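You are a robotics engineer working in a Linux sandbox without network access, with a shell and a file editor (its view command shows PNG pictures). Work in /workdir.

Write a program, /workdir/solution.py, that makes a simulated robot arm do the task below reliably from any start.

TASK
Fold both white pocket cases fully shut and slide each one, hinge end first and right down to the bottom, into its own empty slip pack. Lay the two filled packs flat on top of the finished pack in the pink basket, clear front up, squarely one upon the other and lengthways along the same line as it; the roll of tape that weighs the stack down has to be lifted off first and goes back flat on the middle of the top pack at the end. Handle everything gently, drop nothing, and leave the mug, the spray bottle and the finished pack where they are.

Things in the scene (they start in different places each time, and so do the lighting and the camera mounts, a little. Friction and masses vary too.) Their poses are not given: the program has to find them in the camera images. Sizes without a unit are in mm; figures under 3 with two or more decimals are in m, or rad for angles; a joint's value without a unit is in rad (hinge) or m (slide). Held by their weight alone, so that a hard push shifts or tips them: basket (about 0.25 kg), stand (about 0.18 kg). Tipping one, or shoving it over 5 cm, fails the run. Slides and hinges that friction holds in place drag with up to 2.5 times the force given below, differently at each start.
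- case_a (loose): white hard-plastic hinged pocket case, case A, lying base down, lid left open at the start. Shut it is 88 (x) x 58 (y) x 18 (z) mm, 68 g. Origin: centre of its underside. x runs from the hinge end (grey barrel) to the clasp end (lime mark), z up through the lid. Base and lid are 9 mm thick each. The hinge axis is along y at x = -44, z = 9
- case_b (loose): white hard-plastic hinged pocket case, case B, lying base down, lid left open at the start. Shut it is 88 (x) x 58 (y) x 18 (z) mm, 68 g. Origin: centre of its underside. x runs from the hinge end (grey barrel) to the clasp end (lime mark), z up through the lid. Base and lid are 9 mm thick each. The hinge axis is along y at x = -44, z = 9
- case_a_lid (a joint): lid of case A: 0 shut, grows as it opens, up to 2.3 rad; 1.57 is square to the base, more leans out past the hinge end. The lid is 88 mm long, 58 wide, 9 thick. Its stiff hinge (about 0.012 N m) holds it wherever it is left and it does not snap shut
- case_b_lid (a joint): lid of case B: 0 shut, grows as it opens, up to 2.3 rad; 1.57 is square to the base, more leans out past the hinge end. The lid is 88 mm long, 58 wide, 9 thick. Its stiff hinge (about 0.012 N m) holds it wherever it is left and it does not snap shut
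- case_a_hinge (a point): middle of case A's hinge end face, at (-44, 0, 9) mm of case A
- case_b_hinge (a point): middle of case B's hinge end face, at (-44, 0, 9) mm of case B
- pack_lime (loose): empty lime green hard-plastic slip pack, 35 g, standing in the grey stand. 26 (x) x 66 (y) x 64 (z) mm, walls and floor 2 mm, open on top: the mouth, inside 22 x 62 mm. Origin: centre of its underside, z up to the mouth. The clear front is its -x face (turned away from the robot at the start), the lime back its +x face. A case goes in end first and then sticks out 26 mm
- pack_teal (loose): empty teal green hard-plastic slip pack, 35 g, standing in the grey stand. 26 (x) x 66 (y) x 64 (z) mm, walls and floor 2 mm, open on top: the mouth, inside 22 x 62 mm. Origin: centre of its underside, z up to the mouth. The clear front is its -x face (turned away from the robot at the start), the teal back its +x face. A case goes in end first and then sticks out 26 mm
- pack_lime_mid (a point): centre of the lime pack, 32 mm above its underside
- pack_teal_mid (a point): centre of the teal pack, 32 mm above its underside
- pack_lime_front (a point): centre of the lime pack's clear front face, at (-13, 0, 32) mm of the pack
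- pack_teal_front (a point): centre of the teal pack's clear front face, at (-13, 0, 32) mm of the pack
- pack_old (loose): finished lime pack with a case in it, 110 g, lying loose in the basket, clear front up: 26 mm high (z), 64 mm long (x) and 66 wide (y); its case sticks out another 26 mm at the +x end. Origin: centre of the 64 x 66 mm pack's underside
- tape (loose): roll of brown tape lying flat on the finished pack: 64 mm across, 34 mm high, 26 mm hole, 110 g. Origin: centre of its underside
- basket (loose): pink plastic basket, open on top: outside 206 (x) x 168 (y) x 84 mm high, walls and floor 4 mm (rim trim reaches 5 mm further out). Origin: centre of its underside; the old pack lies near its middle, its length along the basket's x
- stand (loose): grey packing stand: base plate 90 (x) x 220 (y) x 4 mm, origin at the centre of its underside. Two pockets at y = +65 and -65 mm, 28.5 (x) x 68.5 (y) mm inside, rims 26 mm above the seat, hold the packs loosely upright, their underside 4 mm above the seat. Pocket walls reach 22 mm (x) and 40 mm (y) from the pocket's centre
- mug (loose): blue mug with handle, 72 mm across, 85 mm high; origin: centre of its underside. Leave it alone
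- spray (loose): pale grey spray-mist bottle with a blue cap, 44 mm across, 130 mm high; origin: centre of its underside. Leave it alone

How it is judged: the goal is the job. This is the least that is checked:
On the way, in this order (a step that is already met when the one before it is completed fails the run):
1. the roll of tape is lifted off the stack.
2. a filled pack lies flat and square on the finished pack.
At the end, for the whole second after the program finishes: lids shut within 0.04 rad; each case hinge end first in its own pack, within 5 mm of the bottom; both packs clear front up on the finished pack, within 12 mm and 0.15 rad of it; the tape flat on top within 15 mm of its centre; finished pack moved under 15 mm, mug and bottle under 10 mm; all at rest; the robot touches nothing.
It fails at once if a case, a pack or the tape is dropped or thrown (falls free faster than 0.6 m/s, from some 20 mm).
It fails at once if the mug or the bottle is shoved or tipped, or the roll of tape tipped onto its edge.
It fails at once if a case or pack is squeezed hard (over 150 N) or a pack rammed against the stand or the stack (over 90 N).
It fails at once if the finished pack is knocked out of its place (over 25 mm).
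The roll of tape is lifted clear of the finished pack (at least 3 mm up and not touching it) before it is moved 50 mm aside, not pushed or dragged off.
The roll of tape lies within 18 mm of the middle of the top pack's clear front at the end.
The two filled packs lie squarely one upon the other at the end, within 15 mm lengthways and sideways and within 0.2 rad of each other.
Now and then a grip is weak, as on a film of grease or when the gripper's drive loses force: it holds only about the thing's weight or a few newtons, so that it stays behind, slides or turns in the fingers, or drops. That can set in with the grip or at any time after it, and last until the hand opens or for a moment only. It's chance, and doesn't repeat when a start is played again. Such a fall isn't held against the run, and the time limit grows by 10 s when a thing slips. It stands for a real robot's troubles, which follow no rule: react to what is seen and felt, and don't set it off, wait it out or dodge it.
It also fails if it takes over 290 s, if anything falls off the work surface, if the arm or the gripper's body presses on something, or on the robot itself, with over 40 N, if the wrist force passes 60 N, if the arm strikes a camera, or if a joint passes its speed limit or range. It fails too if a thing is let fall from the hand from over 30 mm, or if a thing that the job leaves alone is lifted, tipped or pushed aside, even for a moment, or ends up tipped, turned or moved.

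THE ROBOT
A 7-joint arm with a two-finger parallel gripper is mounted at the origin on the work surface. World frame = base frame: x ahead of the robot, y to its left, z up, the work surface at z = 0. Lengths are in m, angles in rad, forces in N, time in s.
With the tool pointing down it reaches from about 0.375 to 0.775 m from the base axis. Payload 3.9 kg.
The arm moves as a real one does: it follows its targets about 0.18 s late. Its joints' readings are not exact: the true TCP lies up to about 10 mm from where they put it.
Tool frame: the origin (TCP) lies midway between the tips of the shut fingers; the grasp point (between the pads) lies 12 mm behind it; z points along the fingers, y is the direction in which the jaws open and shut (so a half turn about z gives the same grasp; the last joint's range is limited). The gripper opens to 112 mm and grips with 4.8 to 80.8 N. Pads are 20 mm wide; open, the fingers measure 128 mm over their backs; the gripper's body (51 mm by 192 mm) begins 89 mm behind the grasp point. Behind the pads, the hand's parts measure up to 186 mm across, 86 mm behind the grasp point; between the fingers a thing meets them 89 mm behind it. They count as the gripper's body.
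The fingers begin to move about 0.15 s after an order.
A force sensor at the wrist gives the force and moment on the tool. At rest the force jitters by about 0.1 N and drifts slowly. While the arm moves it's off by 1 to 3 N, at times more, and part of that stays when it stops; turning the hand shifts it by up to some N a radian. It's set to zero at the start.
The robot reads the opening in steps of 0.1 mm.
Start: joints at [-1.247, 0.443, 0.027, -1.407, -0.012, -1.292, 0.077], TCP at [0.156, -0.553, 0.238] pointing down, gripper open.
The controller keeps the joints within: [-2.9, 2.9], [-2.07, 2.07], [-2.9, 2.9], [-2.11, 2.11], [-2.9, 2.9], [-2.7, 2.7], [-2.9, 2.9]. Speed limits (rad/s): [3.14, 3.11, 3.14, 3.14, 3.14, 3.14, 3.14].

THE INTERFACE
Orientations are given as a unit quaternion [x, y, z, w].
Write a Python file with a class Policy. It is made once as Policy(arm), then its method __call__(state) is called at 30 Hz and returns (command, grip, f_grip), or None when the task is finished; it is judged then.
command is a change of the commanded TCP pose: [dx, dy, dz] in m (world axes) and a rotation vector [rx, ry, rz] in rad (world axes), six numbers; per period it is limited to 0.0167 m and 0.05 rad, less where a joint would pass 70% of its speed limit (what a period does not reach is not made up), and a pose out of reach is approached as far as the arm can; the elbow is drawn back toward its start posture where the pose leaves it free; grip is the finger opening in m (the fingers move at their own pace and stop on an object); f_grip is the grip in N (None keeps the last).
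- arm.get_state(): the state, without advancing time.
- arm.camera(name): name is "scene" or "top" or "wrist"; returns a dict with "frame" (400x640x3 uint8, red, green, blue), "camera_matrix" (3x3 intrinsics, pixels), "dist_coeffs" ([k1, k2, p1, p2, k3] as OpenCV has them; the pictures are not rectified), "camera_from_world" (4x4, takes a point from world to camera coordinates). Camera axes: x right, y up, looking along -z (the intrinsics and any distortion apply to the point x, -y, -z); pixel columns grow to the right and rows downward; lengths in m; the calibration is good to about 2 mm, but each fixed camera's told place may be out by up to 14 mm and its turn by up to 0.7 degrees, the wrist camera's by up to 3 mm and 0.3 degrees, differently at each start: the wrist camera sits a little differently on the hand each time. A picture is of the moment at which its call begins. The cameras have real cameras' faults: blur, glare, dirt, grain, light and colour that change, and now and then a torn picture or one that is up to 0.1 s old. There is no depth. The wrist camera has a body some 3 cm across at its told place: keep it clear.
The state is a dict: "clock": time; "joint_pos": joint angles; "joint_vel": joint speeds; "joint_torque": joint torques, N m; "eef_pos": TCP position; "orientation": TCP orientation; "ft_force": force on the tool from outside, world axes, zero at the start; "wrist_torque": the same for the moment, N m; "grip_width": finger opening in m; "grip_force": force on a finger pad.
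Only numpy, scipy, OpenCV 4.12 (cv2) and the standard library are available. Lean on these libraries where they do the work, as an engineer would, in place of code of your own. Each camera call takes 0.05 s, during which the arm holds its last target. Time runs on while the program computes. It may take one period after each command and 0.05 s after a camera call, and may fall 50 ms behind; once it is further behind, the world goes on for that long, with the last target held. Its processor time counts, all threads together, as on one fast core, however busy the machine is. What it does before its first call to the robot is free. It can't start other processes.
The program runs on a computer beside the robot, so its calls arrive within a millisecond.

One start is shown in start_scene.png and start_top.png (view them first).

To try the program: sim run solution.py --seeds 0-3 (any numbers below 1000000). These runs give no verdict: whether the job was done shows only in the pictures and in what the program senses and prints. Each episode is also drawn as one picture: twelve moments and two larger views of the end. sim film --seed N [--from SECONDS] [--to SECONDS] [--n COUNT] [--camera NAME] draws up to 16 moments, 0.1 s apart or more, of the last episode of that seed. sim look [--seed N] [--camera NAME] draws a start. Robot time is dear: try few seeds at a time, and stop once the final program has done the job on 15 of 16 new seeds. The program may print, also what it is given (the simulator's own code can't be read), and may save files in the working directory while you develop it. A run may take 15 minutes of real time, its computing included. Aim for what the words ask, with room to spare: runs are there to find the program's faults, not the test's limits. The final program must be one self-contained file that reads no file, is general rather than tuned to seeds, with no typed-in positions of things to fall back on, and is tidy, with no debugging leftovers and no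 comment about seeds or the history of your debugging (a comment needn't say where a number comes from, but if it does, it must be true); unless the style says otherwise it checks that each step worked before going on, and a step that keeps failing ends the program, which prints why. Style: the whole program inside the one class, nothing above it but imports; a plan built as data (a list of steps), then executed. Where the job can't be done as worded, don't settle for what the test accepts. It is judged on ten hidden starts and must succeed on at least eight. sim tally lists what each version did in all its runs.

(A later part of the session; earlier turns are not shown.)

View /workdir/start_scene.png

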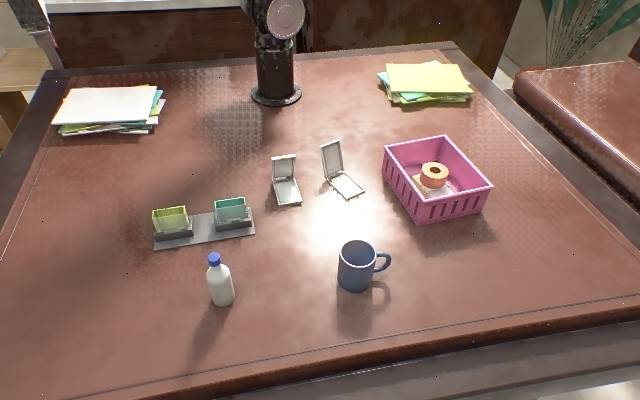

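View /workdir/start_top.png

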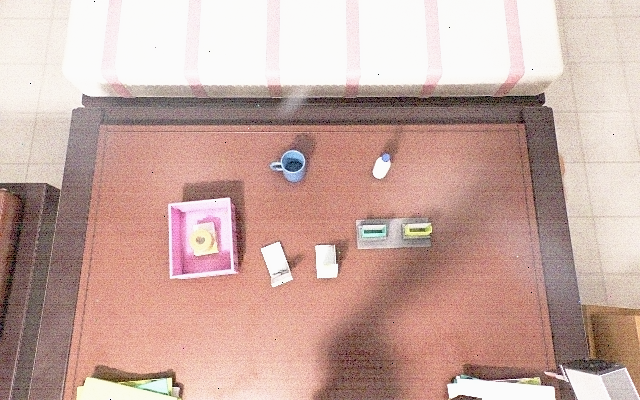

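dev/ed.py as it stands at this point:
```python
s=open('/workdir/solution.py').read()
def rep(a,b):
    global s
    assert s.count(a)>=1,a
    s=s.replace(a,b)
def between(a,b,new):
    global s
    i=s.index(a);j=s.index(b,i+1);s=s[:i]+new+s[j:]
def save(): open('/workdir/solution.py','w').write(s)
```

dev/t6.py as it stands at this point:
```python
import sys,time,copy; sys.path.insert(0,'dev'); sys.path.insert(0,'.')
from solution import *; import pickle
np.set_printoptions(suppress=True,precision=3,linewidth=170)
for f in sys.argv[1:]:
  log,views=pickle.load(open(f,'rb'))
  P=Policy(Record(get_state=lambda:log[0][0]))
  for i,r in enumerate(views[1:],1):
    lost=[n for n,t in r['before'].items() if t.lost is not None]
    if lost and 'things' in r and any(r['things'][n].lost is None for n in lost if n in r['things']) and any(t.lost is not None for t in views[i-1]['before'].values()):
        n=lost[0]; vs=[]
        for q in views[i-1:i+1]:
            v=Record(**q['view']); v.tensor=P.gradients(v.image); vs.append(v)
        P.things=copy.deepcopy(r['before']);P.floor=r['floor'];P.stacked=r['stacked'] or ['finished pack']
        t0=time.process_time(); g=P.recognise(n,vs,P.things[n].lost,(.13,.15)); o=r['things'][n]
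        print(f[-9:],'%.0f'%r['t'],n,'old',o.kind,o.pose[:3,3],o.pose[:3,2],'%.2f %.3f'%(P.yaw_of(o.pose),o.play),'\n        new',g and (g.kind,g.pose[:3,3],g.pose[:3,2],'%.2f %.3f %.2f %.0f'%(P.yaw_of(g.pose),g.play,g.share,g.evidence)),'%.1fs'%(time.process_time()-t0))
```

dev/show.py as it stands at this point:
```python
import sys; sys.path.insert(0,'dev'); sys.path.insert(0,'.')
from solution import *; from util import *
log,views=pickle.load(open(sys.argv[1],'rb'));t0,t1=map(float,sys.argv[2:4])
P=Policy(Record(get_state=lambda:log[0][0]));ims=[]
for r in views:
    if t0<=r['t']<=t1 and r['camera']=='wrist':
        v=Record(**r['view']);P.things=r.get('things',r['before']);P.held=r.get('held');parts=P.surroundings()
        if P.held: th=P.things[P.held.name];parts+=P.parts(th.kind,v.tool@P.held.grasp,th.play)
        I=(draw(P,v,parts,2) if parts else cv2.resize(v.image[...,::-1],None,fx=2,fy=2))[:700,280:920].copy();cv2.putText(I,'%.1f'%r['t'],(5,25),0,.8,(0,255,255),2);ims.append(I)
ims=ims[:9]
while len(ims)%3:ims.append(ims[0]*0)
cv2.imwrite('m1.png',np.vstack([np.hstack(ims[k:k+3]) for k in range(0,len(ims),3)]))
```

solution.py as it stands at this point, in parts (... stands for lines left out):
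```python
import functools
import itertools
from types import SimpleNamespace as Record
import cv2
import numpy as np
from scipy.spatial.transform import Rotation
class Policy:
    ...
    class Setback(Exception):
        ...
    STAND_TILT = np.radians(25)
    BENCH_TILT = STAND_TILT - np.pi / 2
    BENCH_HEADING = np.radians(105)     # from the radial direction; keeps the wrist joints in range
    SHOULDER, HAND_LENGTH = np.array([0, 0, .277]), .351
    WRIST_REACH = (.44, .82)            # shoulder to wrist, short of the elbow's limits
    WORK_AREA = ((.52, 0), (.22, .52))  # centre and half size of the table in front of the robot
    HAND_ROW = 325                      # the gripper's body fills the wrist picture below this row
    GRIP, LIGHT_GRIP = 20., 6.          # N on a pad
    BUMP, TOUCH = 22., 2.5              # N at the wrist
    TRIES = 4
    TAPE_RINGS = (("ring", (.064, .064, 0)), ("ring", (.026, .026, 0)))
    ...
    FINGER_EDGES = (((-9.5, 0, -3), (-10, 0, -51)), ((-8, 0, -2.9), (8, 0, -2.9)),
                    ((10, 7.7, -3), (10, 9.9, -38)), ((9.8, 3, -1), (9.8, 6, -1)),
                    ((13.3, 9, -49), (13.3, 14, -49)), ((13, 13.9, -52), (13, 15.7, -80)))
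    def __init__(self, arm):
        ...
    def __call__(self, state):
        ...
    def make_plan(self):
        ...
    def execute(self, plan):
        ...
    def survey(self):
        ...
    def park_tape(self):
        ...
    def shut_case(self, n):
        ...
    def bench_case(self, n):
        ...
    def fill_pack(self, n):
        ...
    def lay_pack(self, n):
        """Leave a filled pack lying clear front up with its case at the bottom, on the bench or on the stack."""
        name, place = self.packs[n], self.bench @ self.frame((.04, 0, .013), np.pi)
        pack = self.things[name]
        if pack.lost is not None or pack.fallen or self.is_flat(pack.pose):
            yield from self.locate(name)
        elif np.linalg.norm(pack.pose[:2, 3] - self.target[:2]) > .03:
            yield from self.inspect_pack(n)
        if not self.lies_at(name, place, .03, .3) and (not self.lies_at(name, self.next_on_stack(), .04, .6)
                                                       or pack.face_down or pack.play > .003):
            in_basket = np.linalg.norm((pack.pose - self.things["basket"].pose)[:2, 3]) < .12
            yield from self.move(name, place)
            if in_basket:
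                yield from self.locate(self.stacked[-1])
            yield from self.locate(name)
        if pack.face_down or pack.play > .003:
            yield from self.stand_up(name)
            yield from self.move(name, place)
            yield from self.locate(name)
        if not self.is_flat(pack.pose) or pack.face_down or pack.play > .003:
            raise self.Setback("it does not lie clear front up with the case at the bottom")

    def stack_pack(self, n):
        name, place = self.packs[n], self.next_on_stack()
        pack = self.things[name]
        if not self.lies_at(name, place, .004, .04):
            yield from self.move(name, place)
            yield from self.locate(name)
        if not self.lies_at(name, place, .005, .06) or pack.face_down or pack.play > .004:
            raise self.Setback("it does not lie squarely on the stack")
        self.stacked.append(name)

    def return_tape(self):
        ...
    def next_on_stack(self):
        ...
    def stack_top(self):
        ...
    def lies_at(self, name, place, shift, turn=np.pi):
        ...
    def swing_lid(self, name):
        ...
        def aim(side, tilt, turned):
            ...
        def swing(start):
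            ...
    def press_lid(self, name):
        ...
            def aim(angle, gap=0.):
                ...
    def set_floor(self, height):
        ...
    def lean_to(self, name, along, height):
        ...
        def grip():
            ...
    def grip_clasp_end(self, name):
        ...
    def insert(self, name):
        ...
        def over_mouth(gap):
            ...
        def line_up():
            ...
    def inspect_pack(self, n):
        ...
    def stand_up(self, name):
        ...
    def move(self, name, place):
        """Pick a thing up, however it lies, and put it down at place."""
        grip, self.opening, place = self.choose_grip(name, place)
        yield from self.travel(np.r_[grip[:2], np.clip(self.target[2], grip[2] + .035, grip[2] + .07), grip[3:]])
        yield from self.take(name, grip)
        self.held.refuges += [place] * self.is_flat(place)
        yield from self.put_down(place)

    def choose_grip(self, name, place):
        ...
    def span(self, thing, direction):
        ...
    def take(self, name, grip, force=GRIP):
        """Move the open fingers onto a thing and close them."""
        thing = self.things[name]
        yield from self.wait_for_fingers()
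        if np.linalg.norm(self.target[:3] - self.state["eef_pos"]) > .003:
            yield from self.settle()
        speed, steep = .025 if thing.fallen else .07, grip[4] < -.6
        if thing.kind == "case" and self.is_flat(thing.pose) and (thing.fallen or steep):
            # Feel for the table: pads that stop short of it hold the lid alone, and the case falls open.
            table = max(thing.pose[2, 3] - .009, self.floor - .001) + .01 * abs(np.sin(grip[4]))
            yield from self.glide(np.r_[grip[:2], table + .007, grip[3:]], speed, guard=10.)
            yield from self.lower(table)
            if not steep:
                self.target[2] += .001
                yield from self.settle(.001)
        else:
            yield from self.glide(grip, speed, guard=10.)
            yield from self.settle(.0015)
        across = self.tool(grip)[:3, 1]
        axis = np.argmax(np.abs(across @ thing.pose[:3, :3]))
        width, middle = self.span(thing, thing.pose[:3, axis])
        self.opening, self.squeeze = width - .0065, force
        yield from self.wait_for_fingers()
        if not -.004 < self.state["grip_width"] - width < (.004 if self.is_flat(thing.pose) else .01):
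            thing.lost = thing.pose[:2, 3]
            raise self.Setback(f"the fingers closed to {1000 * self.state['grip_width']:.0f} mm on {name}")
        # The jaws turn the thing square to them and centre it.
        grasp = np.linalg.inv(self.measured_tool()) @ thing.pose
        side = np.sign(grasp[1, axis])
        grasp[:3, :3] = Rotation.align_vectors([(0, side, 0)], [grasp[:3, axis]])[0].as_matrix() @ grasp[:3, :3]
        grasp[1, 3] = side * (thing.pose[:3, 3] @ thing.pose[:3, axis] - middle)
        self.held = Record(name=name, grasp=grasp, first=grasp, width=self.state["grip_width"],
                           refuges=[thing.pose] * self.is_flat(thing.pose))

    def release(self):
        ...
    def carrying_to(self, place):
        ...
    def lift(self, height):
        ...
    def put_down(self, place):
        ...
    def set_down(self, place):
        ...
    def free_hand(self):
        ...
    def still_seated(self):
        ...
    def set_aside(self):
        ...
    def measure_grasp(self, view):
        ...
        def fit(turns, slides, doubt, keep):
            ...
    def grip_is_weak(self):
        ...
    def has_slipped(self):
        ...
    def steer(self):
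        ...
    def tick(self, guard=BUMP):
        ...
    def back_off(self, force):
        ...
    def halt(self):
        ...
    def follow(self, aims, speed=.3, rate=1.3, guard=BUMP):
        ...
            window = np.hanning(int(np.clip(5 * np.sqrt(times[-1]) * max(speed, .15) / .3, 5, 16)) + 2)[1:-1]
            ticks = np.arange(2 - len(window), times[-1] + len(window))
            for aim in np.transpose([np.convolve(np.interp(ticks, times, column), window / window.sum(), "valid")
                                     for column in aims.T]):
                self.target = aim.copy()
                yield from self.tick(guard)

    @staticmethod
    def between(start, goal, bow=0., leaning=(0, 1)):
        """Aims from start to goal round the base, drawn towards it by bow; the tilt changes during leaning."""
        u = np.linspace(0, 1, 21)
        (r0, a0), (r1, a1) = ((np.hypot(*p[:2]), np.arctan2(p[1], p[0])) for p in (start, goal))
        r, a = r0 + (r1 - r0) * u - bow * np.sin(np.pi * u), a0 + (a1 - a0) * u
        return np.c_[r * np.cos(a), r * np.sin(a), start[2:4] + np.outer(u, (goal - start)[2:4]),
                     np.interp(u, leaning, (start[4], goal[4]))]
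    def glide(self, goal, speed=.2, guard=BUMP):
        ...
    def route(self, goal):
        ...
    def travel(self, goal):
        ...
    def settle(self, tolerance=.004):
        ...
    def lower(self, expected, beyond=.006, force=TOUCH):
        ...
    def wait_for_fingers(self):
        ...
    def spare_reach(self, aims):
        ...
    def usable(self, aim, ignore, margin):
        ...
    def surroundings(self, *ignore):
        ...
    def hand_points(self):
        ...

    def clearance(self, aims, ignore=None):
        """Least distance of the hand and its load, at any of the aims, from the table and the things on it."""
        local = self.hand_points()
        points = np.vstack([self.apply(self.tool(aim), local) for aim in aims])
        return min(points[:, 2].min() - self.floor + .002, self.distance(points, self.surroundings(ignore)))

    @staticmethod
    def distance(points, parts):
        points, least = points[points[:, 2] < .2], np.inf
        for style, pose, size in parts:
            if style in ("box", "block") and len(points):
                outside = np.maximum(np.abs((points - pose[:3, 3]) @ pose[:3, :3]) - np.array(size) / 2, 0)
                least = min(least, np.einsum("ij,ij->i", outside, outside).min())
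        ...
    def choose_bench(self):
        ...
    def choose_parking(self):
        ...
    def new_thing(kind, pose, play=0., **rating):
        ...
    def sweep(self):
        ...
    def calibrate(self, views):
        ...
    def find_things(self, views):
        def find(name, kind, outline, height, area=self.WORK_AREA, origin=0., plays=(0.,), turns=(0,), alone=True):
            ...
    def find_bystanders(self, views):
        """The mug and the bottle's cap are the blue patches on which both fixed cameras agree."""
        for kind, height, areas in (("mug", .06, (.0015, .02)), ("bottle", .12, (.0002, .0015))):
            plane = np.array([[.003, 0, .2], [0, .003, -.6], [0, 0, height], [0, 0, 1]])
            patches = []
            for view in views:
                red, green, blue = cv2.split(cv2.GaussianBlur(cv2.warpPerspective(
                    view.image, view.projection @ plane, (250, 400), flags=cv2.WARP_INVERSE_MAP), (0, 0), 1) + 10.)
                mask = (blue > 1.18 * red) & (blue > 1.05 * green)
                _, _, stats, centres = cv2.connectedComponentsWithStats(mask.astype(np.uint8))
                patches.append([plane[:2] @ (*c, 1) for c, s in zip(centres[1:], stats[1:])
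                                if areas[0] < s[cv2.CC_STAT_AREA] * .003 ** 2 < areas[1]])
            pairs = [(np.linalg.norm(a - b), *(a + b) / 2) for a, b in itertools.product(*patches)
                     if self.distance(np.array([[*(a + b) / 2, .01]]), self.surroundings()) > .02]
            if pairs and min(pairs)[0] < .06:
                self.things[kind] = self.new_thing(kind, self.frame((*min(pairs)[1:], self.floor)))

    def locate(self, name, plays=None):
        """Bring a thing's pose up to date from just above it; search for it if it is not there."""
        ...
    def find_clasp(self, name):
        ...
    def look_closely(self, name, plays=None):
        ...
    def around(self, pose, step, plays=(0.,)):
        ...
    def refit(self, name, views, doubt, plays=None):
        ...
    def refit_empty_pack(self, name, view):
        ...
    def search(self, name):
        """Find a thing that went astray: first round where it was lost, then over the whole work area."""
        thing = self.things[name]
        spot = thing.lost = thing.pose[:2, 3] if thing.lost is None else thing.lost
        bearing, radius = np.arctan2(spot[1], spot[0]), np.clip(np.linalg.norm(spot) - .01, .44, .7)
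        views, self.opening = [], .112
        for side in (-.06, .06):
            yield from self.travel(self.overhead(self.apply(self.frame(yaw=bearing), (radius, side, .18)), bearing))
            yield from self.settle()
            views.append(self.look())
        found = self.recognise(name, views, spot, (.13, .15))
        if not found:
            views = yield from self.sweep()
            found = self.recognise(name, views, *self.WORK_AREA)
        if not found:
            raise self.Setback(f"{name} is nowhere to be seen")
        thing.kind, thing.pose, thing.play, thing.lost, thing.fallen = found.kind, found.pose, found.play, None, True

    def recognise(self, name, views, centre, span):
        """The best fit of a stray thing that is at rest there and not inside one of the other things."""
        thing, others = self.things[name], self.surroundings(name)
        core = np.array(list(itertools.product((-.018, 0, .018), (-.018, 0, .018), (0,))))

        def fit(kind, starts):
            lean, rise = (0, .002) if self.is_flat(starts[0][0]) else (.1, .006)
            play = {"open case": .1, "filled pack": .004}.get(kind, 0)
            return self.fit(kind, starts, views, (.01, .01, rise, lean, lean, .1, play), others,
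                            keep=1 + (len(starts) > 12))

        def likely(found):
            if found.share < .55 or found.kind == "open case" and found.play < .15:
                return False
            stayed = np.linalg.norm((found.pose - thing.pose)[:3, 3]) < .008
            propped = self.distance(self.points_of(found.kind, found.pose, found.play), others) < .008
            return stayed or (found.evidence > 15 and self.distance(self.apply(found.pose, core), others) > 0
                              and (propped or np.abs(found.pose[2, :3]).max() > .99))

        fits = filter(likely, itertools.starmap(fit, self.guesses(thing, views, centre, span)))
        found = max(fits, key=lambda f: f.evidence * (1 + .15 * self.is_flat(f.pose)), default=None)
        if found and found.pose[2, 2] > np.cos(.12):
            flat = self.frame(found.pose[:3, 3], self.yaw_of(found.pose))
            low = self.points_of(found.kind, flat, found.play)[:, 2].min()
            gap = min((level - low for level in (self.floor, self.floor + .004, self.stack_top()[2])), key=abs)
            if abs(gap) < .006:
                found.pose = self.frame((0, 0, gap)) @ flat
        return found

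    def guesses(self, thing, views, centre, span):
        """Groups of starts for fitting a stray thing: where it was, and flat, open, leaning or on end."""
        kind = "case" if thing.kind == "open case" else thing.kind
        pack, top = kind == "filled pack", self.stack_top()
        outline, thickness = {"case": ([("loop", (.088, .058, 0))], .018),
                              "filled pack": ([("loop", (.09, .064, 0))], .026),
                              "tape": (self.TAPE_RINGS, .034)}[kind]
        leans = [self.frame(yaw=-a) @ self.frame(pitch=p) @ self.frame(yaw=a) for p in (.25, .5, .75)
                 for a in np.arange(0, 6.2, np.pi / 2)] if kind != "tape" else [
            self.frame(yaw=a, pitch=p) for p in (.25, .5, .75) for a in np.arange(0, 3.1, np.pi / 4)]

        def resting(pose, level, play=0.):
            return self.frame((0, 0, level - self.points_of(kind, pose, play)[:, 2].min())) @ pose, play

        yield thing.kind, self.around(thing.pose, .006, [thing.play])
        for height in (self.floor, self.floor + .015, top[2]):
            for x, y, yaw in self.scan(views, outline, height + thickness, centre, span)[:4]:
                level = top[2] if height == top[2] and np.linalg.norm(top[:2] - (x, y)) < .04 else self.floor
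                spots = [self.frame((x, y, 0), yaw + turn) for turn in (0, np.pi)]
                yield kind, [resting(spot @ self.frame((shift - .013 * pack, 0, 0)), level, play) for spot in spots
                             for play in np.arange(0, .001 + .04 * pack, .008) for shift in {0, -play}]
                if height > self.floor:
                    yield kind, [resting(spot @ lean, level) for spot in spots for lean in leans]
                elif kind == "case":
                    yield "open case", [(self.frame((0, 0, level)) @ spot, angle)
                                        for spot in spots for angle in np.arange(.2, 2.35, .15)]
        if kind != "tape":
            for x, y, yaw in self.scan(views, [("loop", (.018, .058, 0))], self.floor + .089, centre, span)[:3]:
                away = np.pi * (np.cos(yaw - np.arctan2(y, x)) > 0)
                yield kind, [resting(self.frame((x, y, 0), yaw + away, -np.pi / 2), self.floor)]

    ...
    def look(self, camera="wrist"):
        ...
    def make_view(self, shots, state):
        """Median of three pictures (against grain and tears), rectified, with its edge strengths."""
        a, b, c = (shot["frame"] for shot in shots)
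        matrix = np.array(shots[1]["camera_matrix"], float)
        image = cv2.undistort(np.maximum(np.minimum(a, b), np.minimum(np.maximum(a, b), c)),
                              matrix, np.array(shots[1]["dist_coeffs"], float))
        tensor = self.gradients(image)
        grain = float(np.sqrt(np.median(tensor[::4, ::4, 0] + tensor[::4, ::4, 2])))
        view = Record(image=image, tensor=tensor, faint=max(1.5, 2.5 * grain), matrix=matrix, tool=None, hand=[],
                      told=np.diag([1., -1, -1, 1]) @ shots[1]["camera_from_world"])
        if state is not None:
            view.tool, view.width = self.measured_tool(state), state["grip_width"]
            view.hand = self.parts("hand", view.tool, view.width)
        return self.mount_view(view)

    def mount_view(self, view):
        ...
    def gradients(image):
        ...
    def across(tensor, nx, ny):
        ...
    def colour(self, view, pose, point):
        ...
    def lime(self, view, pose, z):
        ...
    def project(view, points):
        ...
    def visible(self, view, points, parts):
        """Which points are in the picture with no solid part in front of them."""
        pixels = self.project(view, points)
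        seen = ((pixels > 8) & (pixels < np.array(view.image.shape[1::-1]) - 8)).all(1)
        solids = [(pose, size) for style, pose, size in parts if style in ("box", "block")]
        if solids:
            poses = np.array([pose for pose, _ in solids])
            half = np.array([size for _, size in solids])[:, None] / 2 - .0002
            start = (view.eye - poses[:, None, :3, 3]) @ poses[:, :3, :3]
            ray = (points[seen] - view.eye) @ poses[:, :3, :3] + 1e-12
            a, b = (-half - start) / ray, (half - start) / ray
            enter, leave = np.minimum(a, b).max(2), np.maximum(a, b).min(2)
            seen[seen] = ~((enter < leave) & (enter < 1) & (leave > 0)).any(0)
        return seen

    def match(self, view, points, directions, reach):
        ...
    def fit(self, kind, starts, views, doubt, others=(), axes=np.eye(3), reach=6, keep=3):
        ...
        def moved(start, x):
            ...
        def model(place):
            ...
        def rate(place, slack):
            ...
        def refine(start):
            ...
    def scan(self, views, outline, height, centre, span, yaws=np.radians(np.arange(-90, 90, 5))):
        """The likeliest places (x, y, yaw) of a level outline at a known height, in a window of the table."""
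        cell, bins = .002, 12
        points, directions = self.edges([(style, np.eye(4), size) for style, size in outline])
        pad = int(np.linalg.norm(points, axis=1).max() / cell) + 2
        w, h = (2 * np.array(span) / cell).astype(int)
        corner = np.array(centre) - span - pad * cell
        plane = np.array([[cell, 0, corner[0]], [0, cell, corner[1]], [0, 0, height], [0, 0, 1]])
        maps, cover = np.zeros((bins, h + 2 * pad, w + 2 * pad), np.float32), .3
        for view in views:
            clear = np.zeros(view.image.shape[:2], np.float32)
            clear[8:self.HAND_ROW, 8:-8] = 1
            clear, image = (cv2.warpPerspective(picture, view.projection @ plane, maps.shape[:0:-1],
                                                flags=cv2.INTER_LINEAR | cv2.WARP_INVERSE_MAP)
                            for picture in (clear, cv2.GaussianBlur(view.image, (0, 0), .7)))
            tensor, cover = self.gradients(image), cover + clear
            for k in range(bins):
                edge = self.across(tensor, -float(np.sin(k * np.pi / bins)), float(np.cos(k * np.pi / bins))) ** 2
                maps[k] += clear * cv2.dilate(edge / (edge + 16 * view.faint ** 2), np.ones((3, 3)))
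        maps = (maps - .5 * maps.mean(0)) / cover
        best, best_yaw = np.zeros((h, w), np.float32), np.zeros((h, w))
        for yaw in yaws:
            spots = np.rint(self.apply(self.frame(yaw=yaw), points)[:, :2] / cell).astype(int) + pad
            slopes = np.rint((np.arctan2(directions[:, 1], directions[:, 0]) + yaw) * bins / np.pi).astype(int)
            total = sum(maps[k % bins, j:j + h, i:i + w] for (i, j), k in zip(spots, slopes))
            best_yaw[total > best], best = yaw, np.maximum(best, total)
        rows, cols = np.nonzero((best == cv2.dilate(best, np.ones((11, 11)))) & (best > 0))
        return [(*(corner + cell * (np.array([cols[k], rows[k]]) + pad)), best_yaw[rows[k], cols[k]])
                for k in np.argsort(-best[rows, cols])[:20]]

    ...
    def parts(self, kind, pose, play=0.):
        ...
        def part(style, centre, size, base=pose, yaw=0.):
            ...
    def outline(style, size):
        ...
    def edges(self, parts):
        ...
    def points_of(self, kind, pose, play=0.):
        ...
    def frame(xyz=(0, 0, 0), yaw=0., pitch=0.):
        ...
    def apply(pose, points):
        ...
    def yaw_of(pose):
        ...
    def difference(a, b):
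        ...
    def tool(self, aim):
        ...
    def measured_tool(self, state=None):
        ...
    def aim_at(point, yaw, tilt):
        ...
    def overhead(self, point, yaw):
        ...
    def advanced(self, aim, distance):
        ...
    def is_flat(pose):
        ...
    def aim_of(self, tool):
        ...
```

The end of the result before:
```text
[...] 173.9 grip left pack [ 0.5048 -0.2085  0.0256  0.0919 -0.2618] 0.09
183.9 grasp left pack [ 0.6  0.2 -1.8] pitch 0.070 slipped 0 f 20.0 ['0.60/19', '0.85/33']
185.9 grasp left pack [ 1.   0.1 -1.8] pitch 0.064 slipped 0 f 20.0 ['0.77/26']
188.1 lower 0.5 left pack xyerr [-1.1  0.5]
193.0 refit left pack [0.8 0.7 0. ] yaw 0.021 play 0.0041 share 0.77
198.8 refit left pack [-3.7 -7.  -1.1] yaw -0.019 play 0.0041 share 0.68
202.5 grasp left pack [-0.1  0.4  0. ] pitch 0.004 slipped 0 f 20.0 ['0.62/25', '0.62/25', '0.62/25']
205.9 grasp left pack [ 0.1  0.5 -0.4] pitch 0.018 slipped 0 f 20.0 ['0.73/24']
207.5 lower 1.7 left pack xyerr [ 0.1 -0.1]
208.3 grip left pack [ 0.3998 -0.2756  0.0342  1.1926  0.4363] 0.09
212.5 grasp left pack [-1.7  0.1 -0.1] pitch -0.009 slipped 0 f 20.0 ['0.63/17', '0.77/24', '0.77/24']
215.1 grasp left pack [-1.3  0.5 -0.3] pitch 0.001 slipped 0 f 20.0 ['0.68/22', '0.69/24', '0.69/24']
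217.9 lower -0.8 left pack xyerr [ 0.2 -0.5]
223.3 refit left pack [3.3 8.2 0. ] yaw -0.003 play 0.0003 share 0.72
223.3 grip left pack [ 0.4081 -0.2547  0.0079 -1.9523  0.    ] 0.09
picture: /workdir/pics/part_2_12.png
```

```bash
cd /workdir && python - <<'EOF'
import sys; sys.path.insert(0,'dev')
from ed import *
rep('''        core = np.array(list(itertools.product((-.018, 0, .018), (-.018, 0, .018), (0,))))
''','''        views = [self.without(view, others) for view in views]
        core = np.array(list(itertools.product((-.018, 0, .018), (-.018, 0, .018), (.003,))))
''')
rep("spot, (.13, .15))","spot, (.18, .18))")
rep('''    @staticmethod
    def gradients(image)''','''    def without(self, view, parts):
        """A view with the edges of known things blanked out."""
        points, directions = self.edges(parts)
        seen, tensor = self.visible(view, points, parts), view.tensor.copy()
        dashes = self.project(view, np.stack([(points + s * directions)[seen] for s in (-.002, .002)], 1))
        cv2.polylines(tensor, list(np.rint(dashes).astype(np.int32)), False, (0, 0, 0), 4)
        return Record(**{**vars(view), "tensor": tensor})

    @staticmethod
    def gradients(image)''')
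save()
EOF
sed -i 's/(.13,.15)/(.18,.18)/' dev/t6.py; python dev/t6.py data/run_2236449*.pkl data/run_2239*.pkl data/run_224[13]*.pkl
```

```text
44911.pkl 68 case A old case [ 0.422 -0.249  0.01 ] [ 0.123 -0.147  0.981] -2.14 0.000 
        new ('case', array([ 0.424, -0.251,  0.015]), array([0., 0., 1.]), '-2.14 0.000 0.77 72') 0.8s
44911.pkl 190 left pack old filled pack [0.576 0.135 0.019] [ 0. -0.  1.] -0.77 0.004 
        new ('filled pack', array([0.577, 0.136, 0.019]), array([0., 0., 1.]), '-0.77 0.003 0.72 89') 1.1s
44914.pkl 64 case A old case [ 0.4   -0.18   0.015] [ 0. -0.  1.] -1.21 0.000 
        new ('case', array([ 0.4  , -0.18 ,  0.015]), array([0., 0., 1.]), '1.94 0.000 0.76 119') 0.7s
44914.pkl 149 case B old open case [ 0.401 -0.271  0.01 ] [-0. -0.  1.] -1.95 -0.017 
        new ('case', array([ 0.4  , -0.271,  0.015]), array([0., 0., 1.]), '-1.95 0.000 0.75 93') 0.8s
44914.pkl 227 right pack old filled pack [ 0.549 -0.325  0.042] [ 0.989  0.148 -0.026] -2.99 0.004 
        new ('filled pack', array([ 0.549, -0.325,  0.043]), array([ 0.989,  0.148, -0.023]), '-2.99 0.003 0.77 79') 1.2s
44945.pkl 162 left pack old filled pack [ 0.542 -0.201  0.044] [ 1.    -0.012 -0.001] 3.13 0.000 
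        new ('filled pack', array([ 0.542, -0.201,  0.043]), array([ 1.   , -0.014,  0.006]), '3.13 0.001 0.63 68') 1.1s
44945.pkl 216 right pack old filled pack [ 0.402 -0.268  0.019] [-0. -0.  1.] -2.01 0.001 
        new ('filled pack', array([ 0.402, -0.268,  0.019]), array([0., 0., 1.]), '-2.01 0.001 0.72 130') 1.2s
51324.pkl 130 left pack old filled pack [ 0.404 -0.245  0.018] [0. 0. 1.] -2.24 0.004 
        new ('filled pack', array([ 0.404, -0.245,  0.018]), array([0., 0., 1.]), '-2.24 0.004 0.61 92') 1.2s
51465.pkl 24 tape old tape [0.59  0.289 0.051] [0. 0. 1.] -0.17 0.000 
        new ('tape', array([0.59 , 0.289, 0.051]), array([0., 0., 1.]), '-0.17 0.000 0.62 39') 0.5s
25103.pkl 117 case B old case [ 0.451 -0.246  0.015] [0. 0. 1.] 0.65 0.000 
        new ('case', array([ 0.451, -0.246,  0.015]), array([0., 0., 1.]), '0.65 0.000 0.69 74') 0.8s
25120.pkl 72 case A old case [ 0.449 -0.337  0.015] [0. 0. 1.] -0.49 0.000 
        new ('case', array([ 0.449, -0.337,  0.015]), array([0., 0., 1.]), '2.65 0.000 0.82 108') 0.8s
39986.pkl 117 case B old case [ 0.452 -0.242  0.014] [ 0.037 -0.171  0.985] -2.94 0.000 
        new ('case', array([ 0.452, -0.242,  0.014]), array([ 0.037, -0.17 ,  0.985]), '0.20 0.000 0.66 92') 0.8s
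39986.pkl 174 left pack old filled pack [ 0.503 -0.209  0.032] [-0.329 -0.039  0.943] -3.05 0.004 
        new ('filled pack', array([ 0.503, -0.209,  0.032]), array([-0.318, -0.036,  0.947]), '-3.05 0.003 0.65 76') 1.1s
40065.pkl 119 case A old case [ 0.455 -0.249  0.015] [-0. -0.  1.] -1.99 0.000 
        new ('case', array([ 0.455, -0.249,  0.015]), array([0., 0., 1.]), '-1.99 0.000 0.68 89') 0.8s
40065.pkl 236 right pack old filled pack [0.571 0.371 0.019] [0. 0. 1.] -0.05 0.010 
        new None 0.7s
40065.pkl 277 right pack old filled pack [0.571 0.371 0.019] [0. 0. 1.] -0.05 0.010 
        new None 0.5s
40175.pkl 25 tape old tape [0.568 0.522 0.023] [0. 0. 1.] 2.88 0.000 
        new ('tape', array([0.568, 0.522, 0.023]), array([0., 0., 1.]), '2.88 0.000 0.85 92') 0.5s
40175.pkl 79 case B old open case [ 0.57  -0.34   0.006] [0. 0. 1.] -1.61 0.168 
        new ('case', array([ 0.692, -0.344,  0.015]), array([0., 0., 1.]), '-0.02 0.000 0.76 79') 0.7s
40175.pkl 92 case B old case [ 0.691 -0.344  0.015] [ 0. -0.  1.] -0.02 0.000 
        new ('case', array([ 0.691, -0.344,  0.015]), array([0., 0., 1.]), '-0.02 0.000 0.74 77') 0.8s
```

```bash
cd /workdir && python - <<'EOF'
import sys; sys.path.insert(0,'dev')
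from ed import *
between("    def without(self","    @staticmethod\n    def gradients",'''    def without(self, view, parts):
        """A view in which the edges of known things do not count."""
        points, directions = self.edges(parts)
        seen, usable = self.visible(view, points, parts), view.usable.copy()
        dashes = self.project(view, np.stack([(points + s * directions)[seen] for s in (-.002, .002)], 1))
        cv2.polylines(usable, list(np.rint(dashes).astype(np.int32)), False, 0, 4)
        return Record(**{**vars(view), "usable": usable})

''')
rep('''                      told=np.diag([1., -1, -1, 1]) @ shots[1]["camera_from_world"])''','''                      usable=np.pad(np.ones(np.subtract(image.shape[:2], 16), np.uint8), 8),
                      told=np.diag([1., -1, -1, 1]) @ shots[1]["camera_from_world"])''')
rep('''        """Which points are in the picture with no solid part in front of them."""
        pixels = self.project(view, points)
        seen = ((pixels > 8) & (pixels < np.array(view.image.shape[1::-1]) - 8)).all(1)
''','''        """Which points are in the usable part of the picture with no solid part in front of them."""
        columns, rows = np.clip(np.rint(self.project(view, points)), 0, np.array(view.usable.shape[::-1]) - 1).T
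        seen = view.usable[rows.astype(int), columns.astype(int)] > 0
''')
rep('''            clear = np.zeros(view.image.shape[:2], np.float32)
            clear[8:self.HAND_ROW, 8:-8] = 1
''','''            clear = np.zeros(view.image.shape[:2], np.float32)
            clear[8:self.HAND_ROW, 8:-8] = 1
''')
save()
EOF
sed -i 's/v.tensor=P.gradients(v.image);/v.tensor=P.gradients(v.image); v.usable=np.pad(np.ones((384,624),np.uint8),8);/' dev/t6.py; python dev/t6.py data/run_2236449*.pkl data/run_2239*.pkl data/run_224[13]*.pkl | cut -c1-130; sed -i "s/v=Record(\*\*r\['view'\]);P.things/v=Record(**r['view']);v.usable=np.pad(np.ones((384,624),np.uint8),8);P.things/" dev/show.py
```

```text
44911.pkl 68 case A old case [ 0.422 -0.249  0.01 ] [ 0.123 -0.147  0.981] -2.14 0.000 
        new ('case', array([ 0.424, -0.251,  0.015]), array([0., 0., 1.]), '-2.14 0.000 0.77 72') 0.7s
44911.pkl 190 left pack old filled pack [0.576 0.135 0.019] [ 0. -0.  1.] -0.77 0.004 
        new ('filled pack', array([0.577, 0.136, 0.019]), array([0., 0., 1.]), '-0.77 0.003 0.72 89') 1.0s
44914.pkl 64 case A old case [ 0.4   -0.18   0.015] [ 0. -0.  1.] -1.21 0.000 
        new ('case', array([ 0.4  , -0.18 ,  0.015]), array([0., 0., 1.]), '1.94 0.000 0.76 119') 0.7s
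44914.pkl 149 case B old open case [ 0.401 -0.271  0.01 ] [-0. -0.  1.] -1.95 -0.017 
        new ('case', array([ 0.4  , -0.271,  0.015]), array([0., 0., 1.]), '-1.95 0.000 0.75 93') 0.7s
44914.pkl 227 right pack old filled pack [ 0.549 -0.325  0.042] [ 0.989  0.148 -0.026] -2.99 0.004 
        new ('filled pack', array([ 0.549, -0.325,  0.043]), array([ 0.989,  0.147, -0.021]), '-2.99 0.002 0.81 80') 1.0s
44945.pkl 162 left pack old filled pack [ 0.542 -0.201  0.044] [ 1.    -0.012 -0.001] 3.13 0.000 
        new ('filled pack', array([ 0.542, -0.201,  0.043]), array([ 1.   , -0.015,  0.002]), '3.13 0.001 0.66 60') 1.0s
44945.pkl 216 right pack old filled pack [ 0.402 -0.268  0.019] [-0. -0.  1.] -2.01 0.001 
        new ('filled pack', array([ 0.402, -0.268,  0.019]), array([0., 0., 1.]), '-2.01 0.001 0.72 130') 1.1s
51324.pkl 130 left pack old filled pack [ 0.404 -0.245  0.018] [0. 0. 1.] -2.24 0.004 
        new ('filled pack', array([ 0.404, -0.245,  0.018]), array([0., 0., 1.]), '-2.24 0.004 0.61 92') 1.1s
51465.pkl 24 tape old tape [0.59  0.289 0.051] [0. 0. 1.] -0.17 0.000 
        new ('tape', array([0.59 , 0.289, 0.051]), array([0., 0., 1.]), '-0.17 0.000 0.76 43') 0.5s
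25103.pkl 117 case B old case [ 0.451 -0.246  0.015] [0. 0. 1.] 0.65 0.000 
        new ('case', array([ 0.451, -0.246,  0.015]), array([0., 0., 1.]), '0.65 0.000 0.69 74') 0.6s
25120.pkl 72 case A old case [ 0.449 -0.337  0.015] [0. 0. 1.] -0.49 0.000 
        new ('case', array([ 0.449, -0.337,  0.015]), array([0., 0., 1.]), '-0.49 0.000 0.84 107') 0.6s
39986.pkl 117 case B old case [ 0.452 -0.242  0.014] [ 0.037 -0.171  0.985] -2.94 0.000 
        new ('case', array([ 0.452, -0.242,  0.014]), array([ 0.037, -0.17 ,  0.985]), '0.20 0.000 0.65 91') 0.6s
39986.pkl 174 left pack old filled pack [ 0.503 -0.209  0.032] [-0.329 -0.039  0.943] -3.05 0.004 
        new ('filled pack', array([ 0.503, -0.209,  0.032]), array([-0.323, -0.035,  0.946]), '-3.05 0.004 0.70 78') 0.9s
40065.pkl 119 case A old case [ 0.455 -0.249  0.015] [-0. -0.  1.] -1.99 0.000 
        new ('case', array([ 0.455, -0.249,  0.015]), array([0., 0., 1.]), '-1.99 0.000 0.68 89') 0.6s
40065.pkl 236 right pack old filled pack [0.571 0.371 0.019] [0. 0. 1.] -0.05 0.010 
        new None 0.7s
40065.pkl 277 right pack old filled pack [0.571 0.371 0.019] [0. 0. 1.] -0.05 0.010 
        new None 0.5s
40175.pkl 25 tape old tape [0.568 0.522 0.023] [0. 0. 1.] 2.88 0.000 
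        new ('tape', array([0.568, 0.522, 0.023]), array([0., 0., 1.]), '2.88 0.000 0.85 92') 0.5s
40175.pkl 79 case B old open case [ 0.57  -0.34   0.006] [0. 0. 1.] -1.61 0.168 
        new ('case', array([ 0.692, -0.344,  0.015]), array([0., 0., 1.]), '-0.02 0.000 0.76 79') 0.7s
40175.pkl 92 case B old case [ 0.691 -0.344  0.015] [ 0. -0.  1.] -0.02 0.000 
        new ('case', array([ 0.691, -0.344,  0.015]), array([0., 0., 1.]), '-0.01 0.000 0.81 84') 0.6s
```

```bash
cd /workdir && python - <<'EOF'
import sys; sys.path.insert(0,'dev')
from ed import *
rep('''        self.held.refuges += [place] * self.is_flat(place)
''','''        if self.is_flat(place):
            self.held.refuges.append(place)
''')
rep('''        self.held = Record(name=name, grasp=grasp, first=grasp, width=self.state["grip_width"],
                           refuges=[thing.pose] * self.is_flat(thing.pose))
''','''        self.held = Record(name=name, grasp=grasp, first=grasp, width=self.state["grip_width"],
                           refuges=[thing.pose] if self.is_flat(thing.pose) else [])
''')
rep('''        """Move the open fingers onto a thing and close them."""''','''        """Move the open fingers onto a thing and close them.

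        self.held then has its pose in the tool frame (grasp, and as it was at first) and the places
        where it can be put down in an emergency (refuges).
        """''')
rep('''        pack = self.things[name]
        if not self.lies_at(name, place, .004, .04):
''','''        pack = self.things[name]
        if not self.lies_at(self.stacked[-1], place @ self.frame((0, 0, -.026)), .011, .14):
            raise self.Setback("the stack has been knocked askew")
        if not self.lies_at(name, place, .004, .04):
''')
rep('''                self.things[kind] = self.new_thing(kind, self.frame((*min(pairs)[1:], self.floor)))
''','''                self.things[kind] = self.new_thing(kind, self.frame((*min(pairs)[1:], self.floor)))
            else:
                print(f"Warning: the {kind} is not to be seen, so the paths take no account of it.")
''')
rep('''        leans = [self.frame(yaw=-a) @ self.frame(pitch=p) @ self.frame(yaw=a) for p in (.25, .5, .75)
                 for a in np.arange(0, 6.2, np.pi / 2)] if kind != "tape" else [
            self.frame(yaw=a, pitch=p) for p in (.25, .5, .75) for a in np.arange(0, 3.1, np.pi / 4)]
''','''        leans = [self.frame(yaw=a, pitch=pitch) @ self.frame(yaw=-a) for pitch in (.25, .5, .75)
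                 for a in np.arange(4) * np.pi / (4 if kind == "tape" else 2)]
''')
rep('''        """Leave a filled pack lying clear front up with its case at the bottom, on the bench or on the stack."""
        name, place = self.packs[n], self.bench @ self.frame((.04, 0, .013), np.pi)
        pack = self.things[name]
''','''        """Leave a filled pack lying clear front up with its case at the bottom, on the bench or on the stack."""
        name, place = self.packs[n], self.bench @ self.frame((.04, 0, .013), np.pi)
        pack = self.things[name]

        def in_order():
            return self.is_flat(pack.pose) and not pack.face_down and pack.play <= .003

''')
rep('''        if not self.lies_at(name, place, .03, .3) and (not self.lies_at(name, self.next_on_stack(), .04, .6)
                                                       or pack.face_down or pack.play > .003):
''','''        if not (self.lies_at(name, place, .03, .3) or in_order() and self.lies_at(name, self.next_on_stack(), .04, .6)):
''')
rep('''        if pack.face_down or pack.play > .003:
            yield from self.stand_up''','''        if self.is_flat(pack.pose) and not in_order():
            yield from self.stand_up''')
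rep('''        if not self.is_flat(pack.pose) or pack.face_down or pack.play > .003:
''','''        if not in_order():
''')
save()
EOF
awk 'length>120' solution.py; python -m pyflakes solution.py 2>&1 | head; python dev/t6.py data/run_224339986.pkl | cut -c1-130; sim run solution.py --seeds 100-103
```

```text
39986.pkl 117 case B old case [ 0.452 -0.242  0.014] [ 0.037 -0.171  0.985] -2.94 0.000 
        new ('case', array([ 0.452, -0.242,  0.014]), array([ 0.037, -0.17 ,  0.985]), '-2.94 0.000 0.65 91') 0.7s
39986.pkl 174 left pack old filled pack [ 0.503 -0.209  0.032] [-0.329 -0.039  0.943] -3.05 0.004 
        new ('filled pack', array([ 0.503, -0.209,  0.032]), array([-0.323, -0.035,  0.946]), '-3.05 0.004 0.70 78') 1.1s
seed 100: ran (202.5 s, 3.65 s of it while the program computed)
  peaks (forces smoothed over 0.04 s; joint_speed as a share of its limit): {'wrist_N': 15.02, 'joint_speed': 0.68}
  printed:
      9.5 s  done: survey the table
     24.8 s  done: lift the tape off
     27.4 s  done: find the finished pack
     43.4 s  done: shut case 1
     52.6 s  done: put case 1 on the bench
     78.7 s  done: slide case 1 into its pack
     94.2 s  done: shut case 2
    104.2 s  done: put case 2 on the bench
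    126.7 s  done: slide case 2 into its pack
    142.9 s  done: lay pack 2 flat
    155.7 s  done: stack pack 2
    175.8 s  done: lay pack 1 flat
    187.9 s  done: stack pack 1
    201.2 s  done: put the tape back
seed 101: ran (232.13 s, 3.57 s of it while the program computed)
  peaks (forces smoothed over 0.04 s; joint_speed as a share of its limit): {'wrist_N': 12.45, 'joint_speed': 0.68}
  printed:
      9.5 s  done: survey the table
     24.9 s  done: lift the tape off
     27.4 s  done: find the finished pack
     43.4 s  done: shut case 1
     52.6 s  done: put case 1 on the bench
     75.3 s  done: slide case 1 into its pack
     91.8 s  done: shut case 2
    101.6 s  done: put case 2 on the bench
    118.4 s  could not slide case 2 into its pack: the arm does not come to rest at its target
    133.7 s  done: shut case 2
    133.7 s  done: put case 2 on the bench
    157.8 s  done: slide case 2 into its pack
    173.3 s  done: lay pack 2 flat
    185.9 s  done: stack pack 2
    205.7 s  done: lay pack 1 flat
    217.9 s  done: stack pack 1
    230.8 s  done: put the tape back
seed 102: ran (211.67 s, 3.58 s of it while the program computed)
  peaks (forces smoothed over 0.04 s; joint_speed as a share of its limit): {'wrist_N': 12.98, 'joint_speed': 0.68}
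  printed:
      9.5 s  done: survey the table
     24.7 s  done: lift the tape off
     27.2 s  done: find the finished pack
     43.3 s  done: shut case 1
     54.0 s  done: put case 1 on the bench
     76.7 s  done: slide case 1 into its pack
     93.4 s  done: shut case 2
    103.2 s  done: put case 2 on the bench
    126.0 s  done: slide case 2 into its pack
    142.6 s  done: lay pack 2 flat
    146.1 s  could not stack pack 2: left pack slips in the fingers
    152.9 s  done: lay pack 2 flat
    165.8 s  done: stack pack 2
    185.1 s  done: lay pack 1 flat
    197.2 s  done: stack pack 1
    210.4 s  done: put the tape back
seed 103: ran (197.53 s, 3.4 s of it while the program computed)
  peaks (forces smoothed over 0.04 s; joint_speed as a share of its limit): {'wrist_N': 14.16, 'joint_speed': 0.68}
  printed:
      9.5 s  done: survey the table
     24.5 s  done: lift the tape off
     27.1 s  done: find the finished pack
     42.7 s  done: shut case 1
     51.5 s  done: put case 1 on the bench
     72.0 s  done: slide case 1 into its pack
     87.8 s  done: shut case 2
     97.5 s  done: put case 2 on the bench
    120.7 s  done: slide case 2 into its pack
    136.9 s  done: lay pack 2 flat
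    150.5 s  done: stack pack 2
    170.9 s  done: lay pack 1 flat
    183.2 s  done: stack pack 1
    196.2 s  done: put the tape back
seed 100 drawn, picture: /workdir/pics/film_38_100.png
seed 101 drawn, picture: /workdir/pics/film_38_101.png
seed 102 drawn, picture: /workdir/pics/film_38_102.png
seed 103 drawn, picture: /workdir/pics/film_38_103.png
4 run
```

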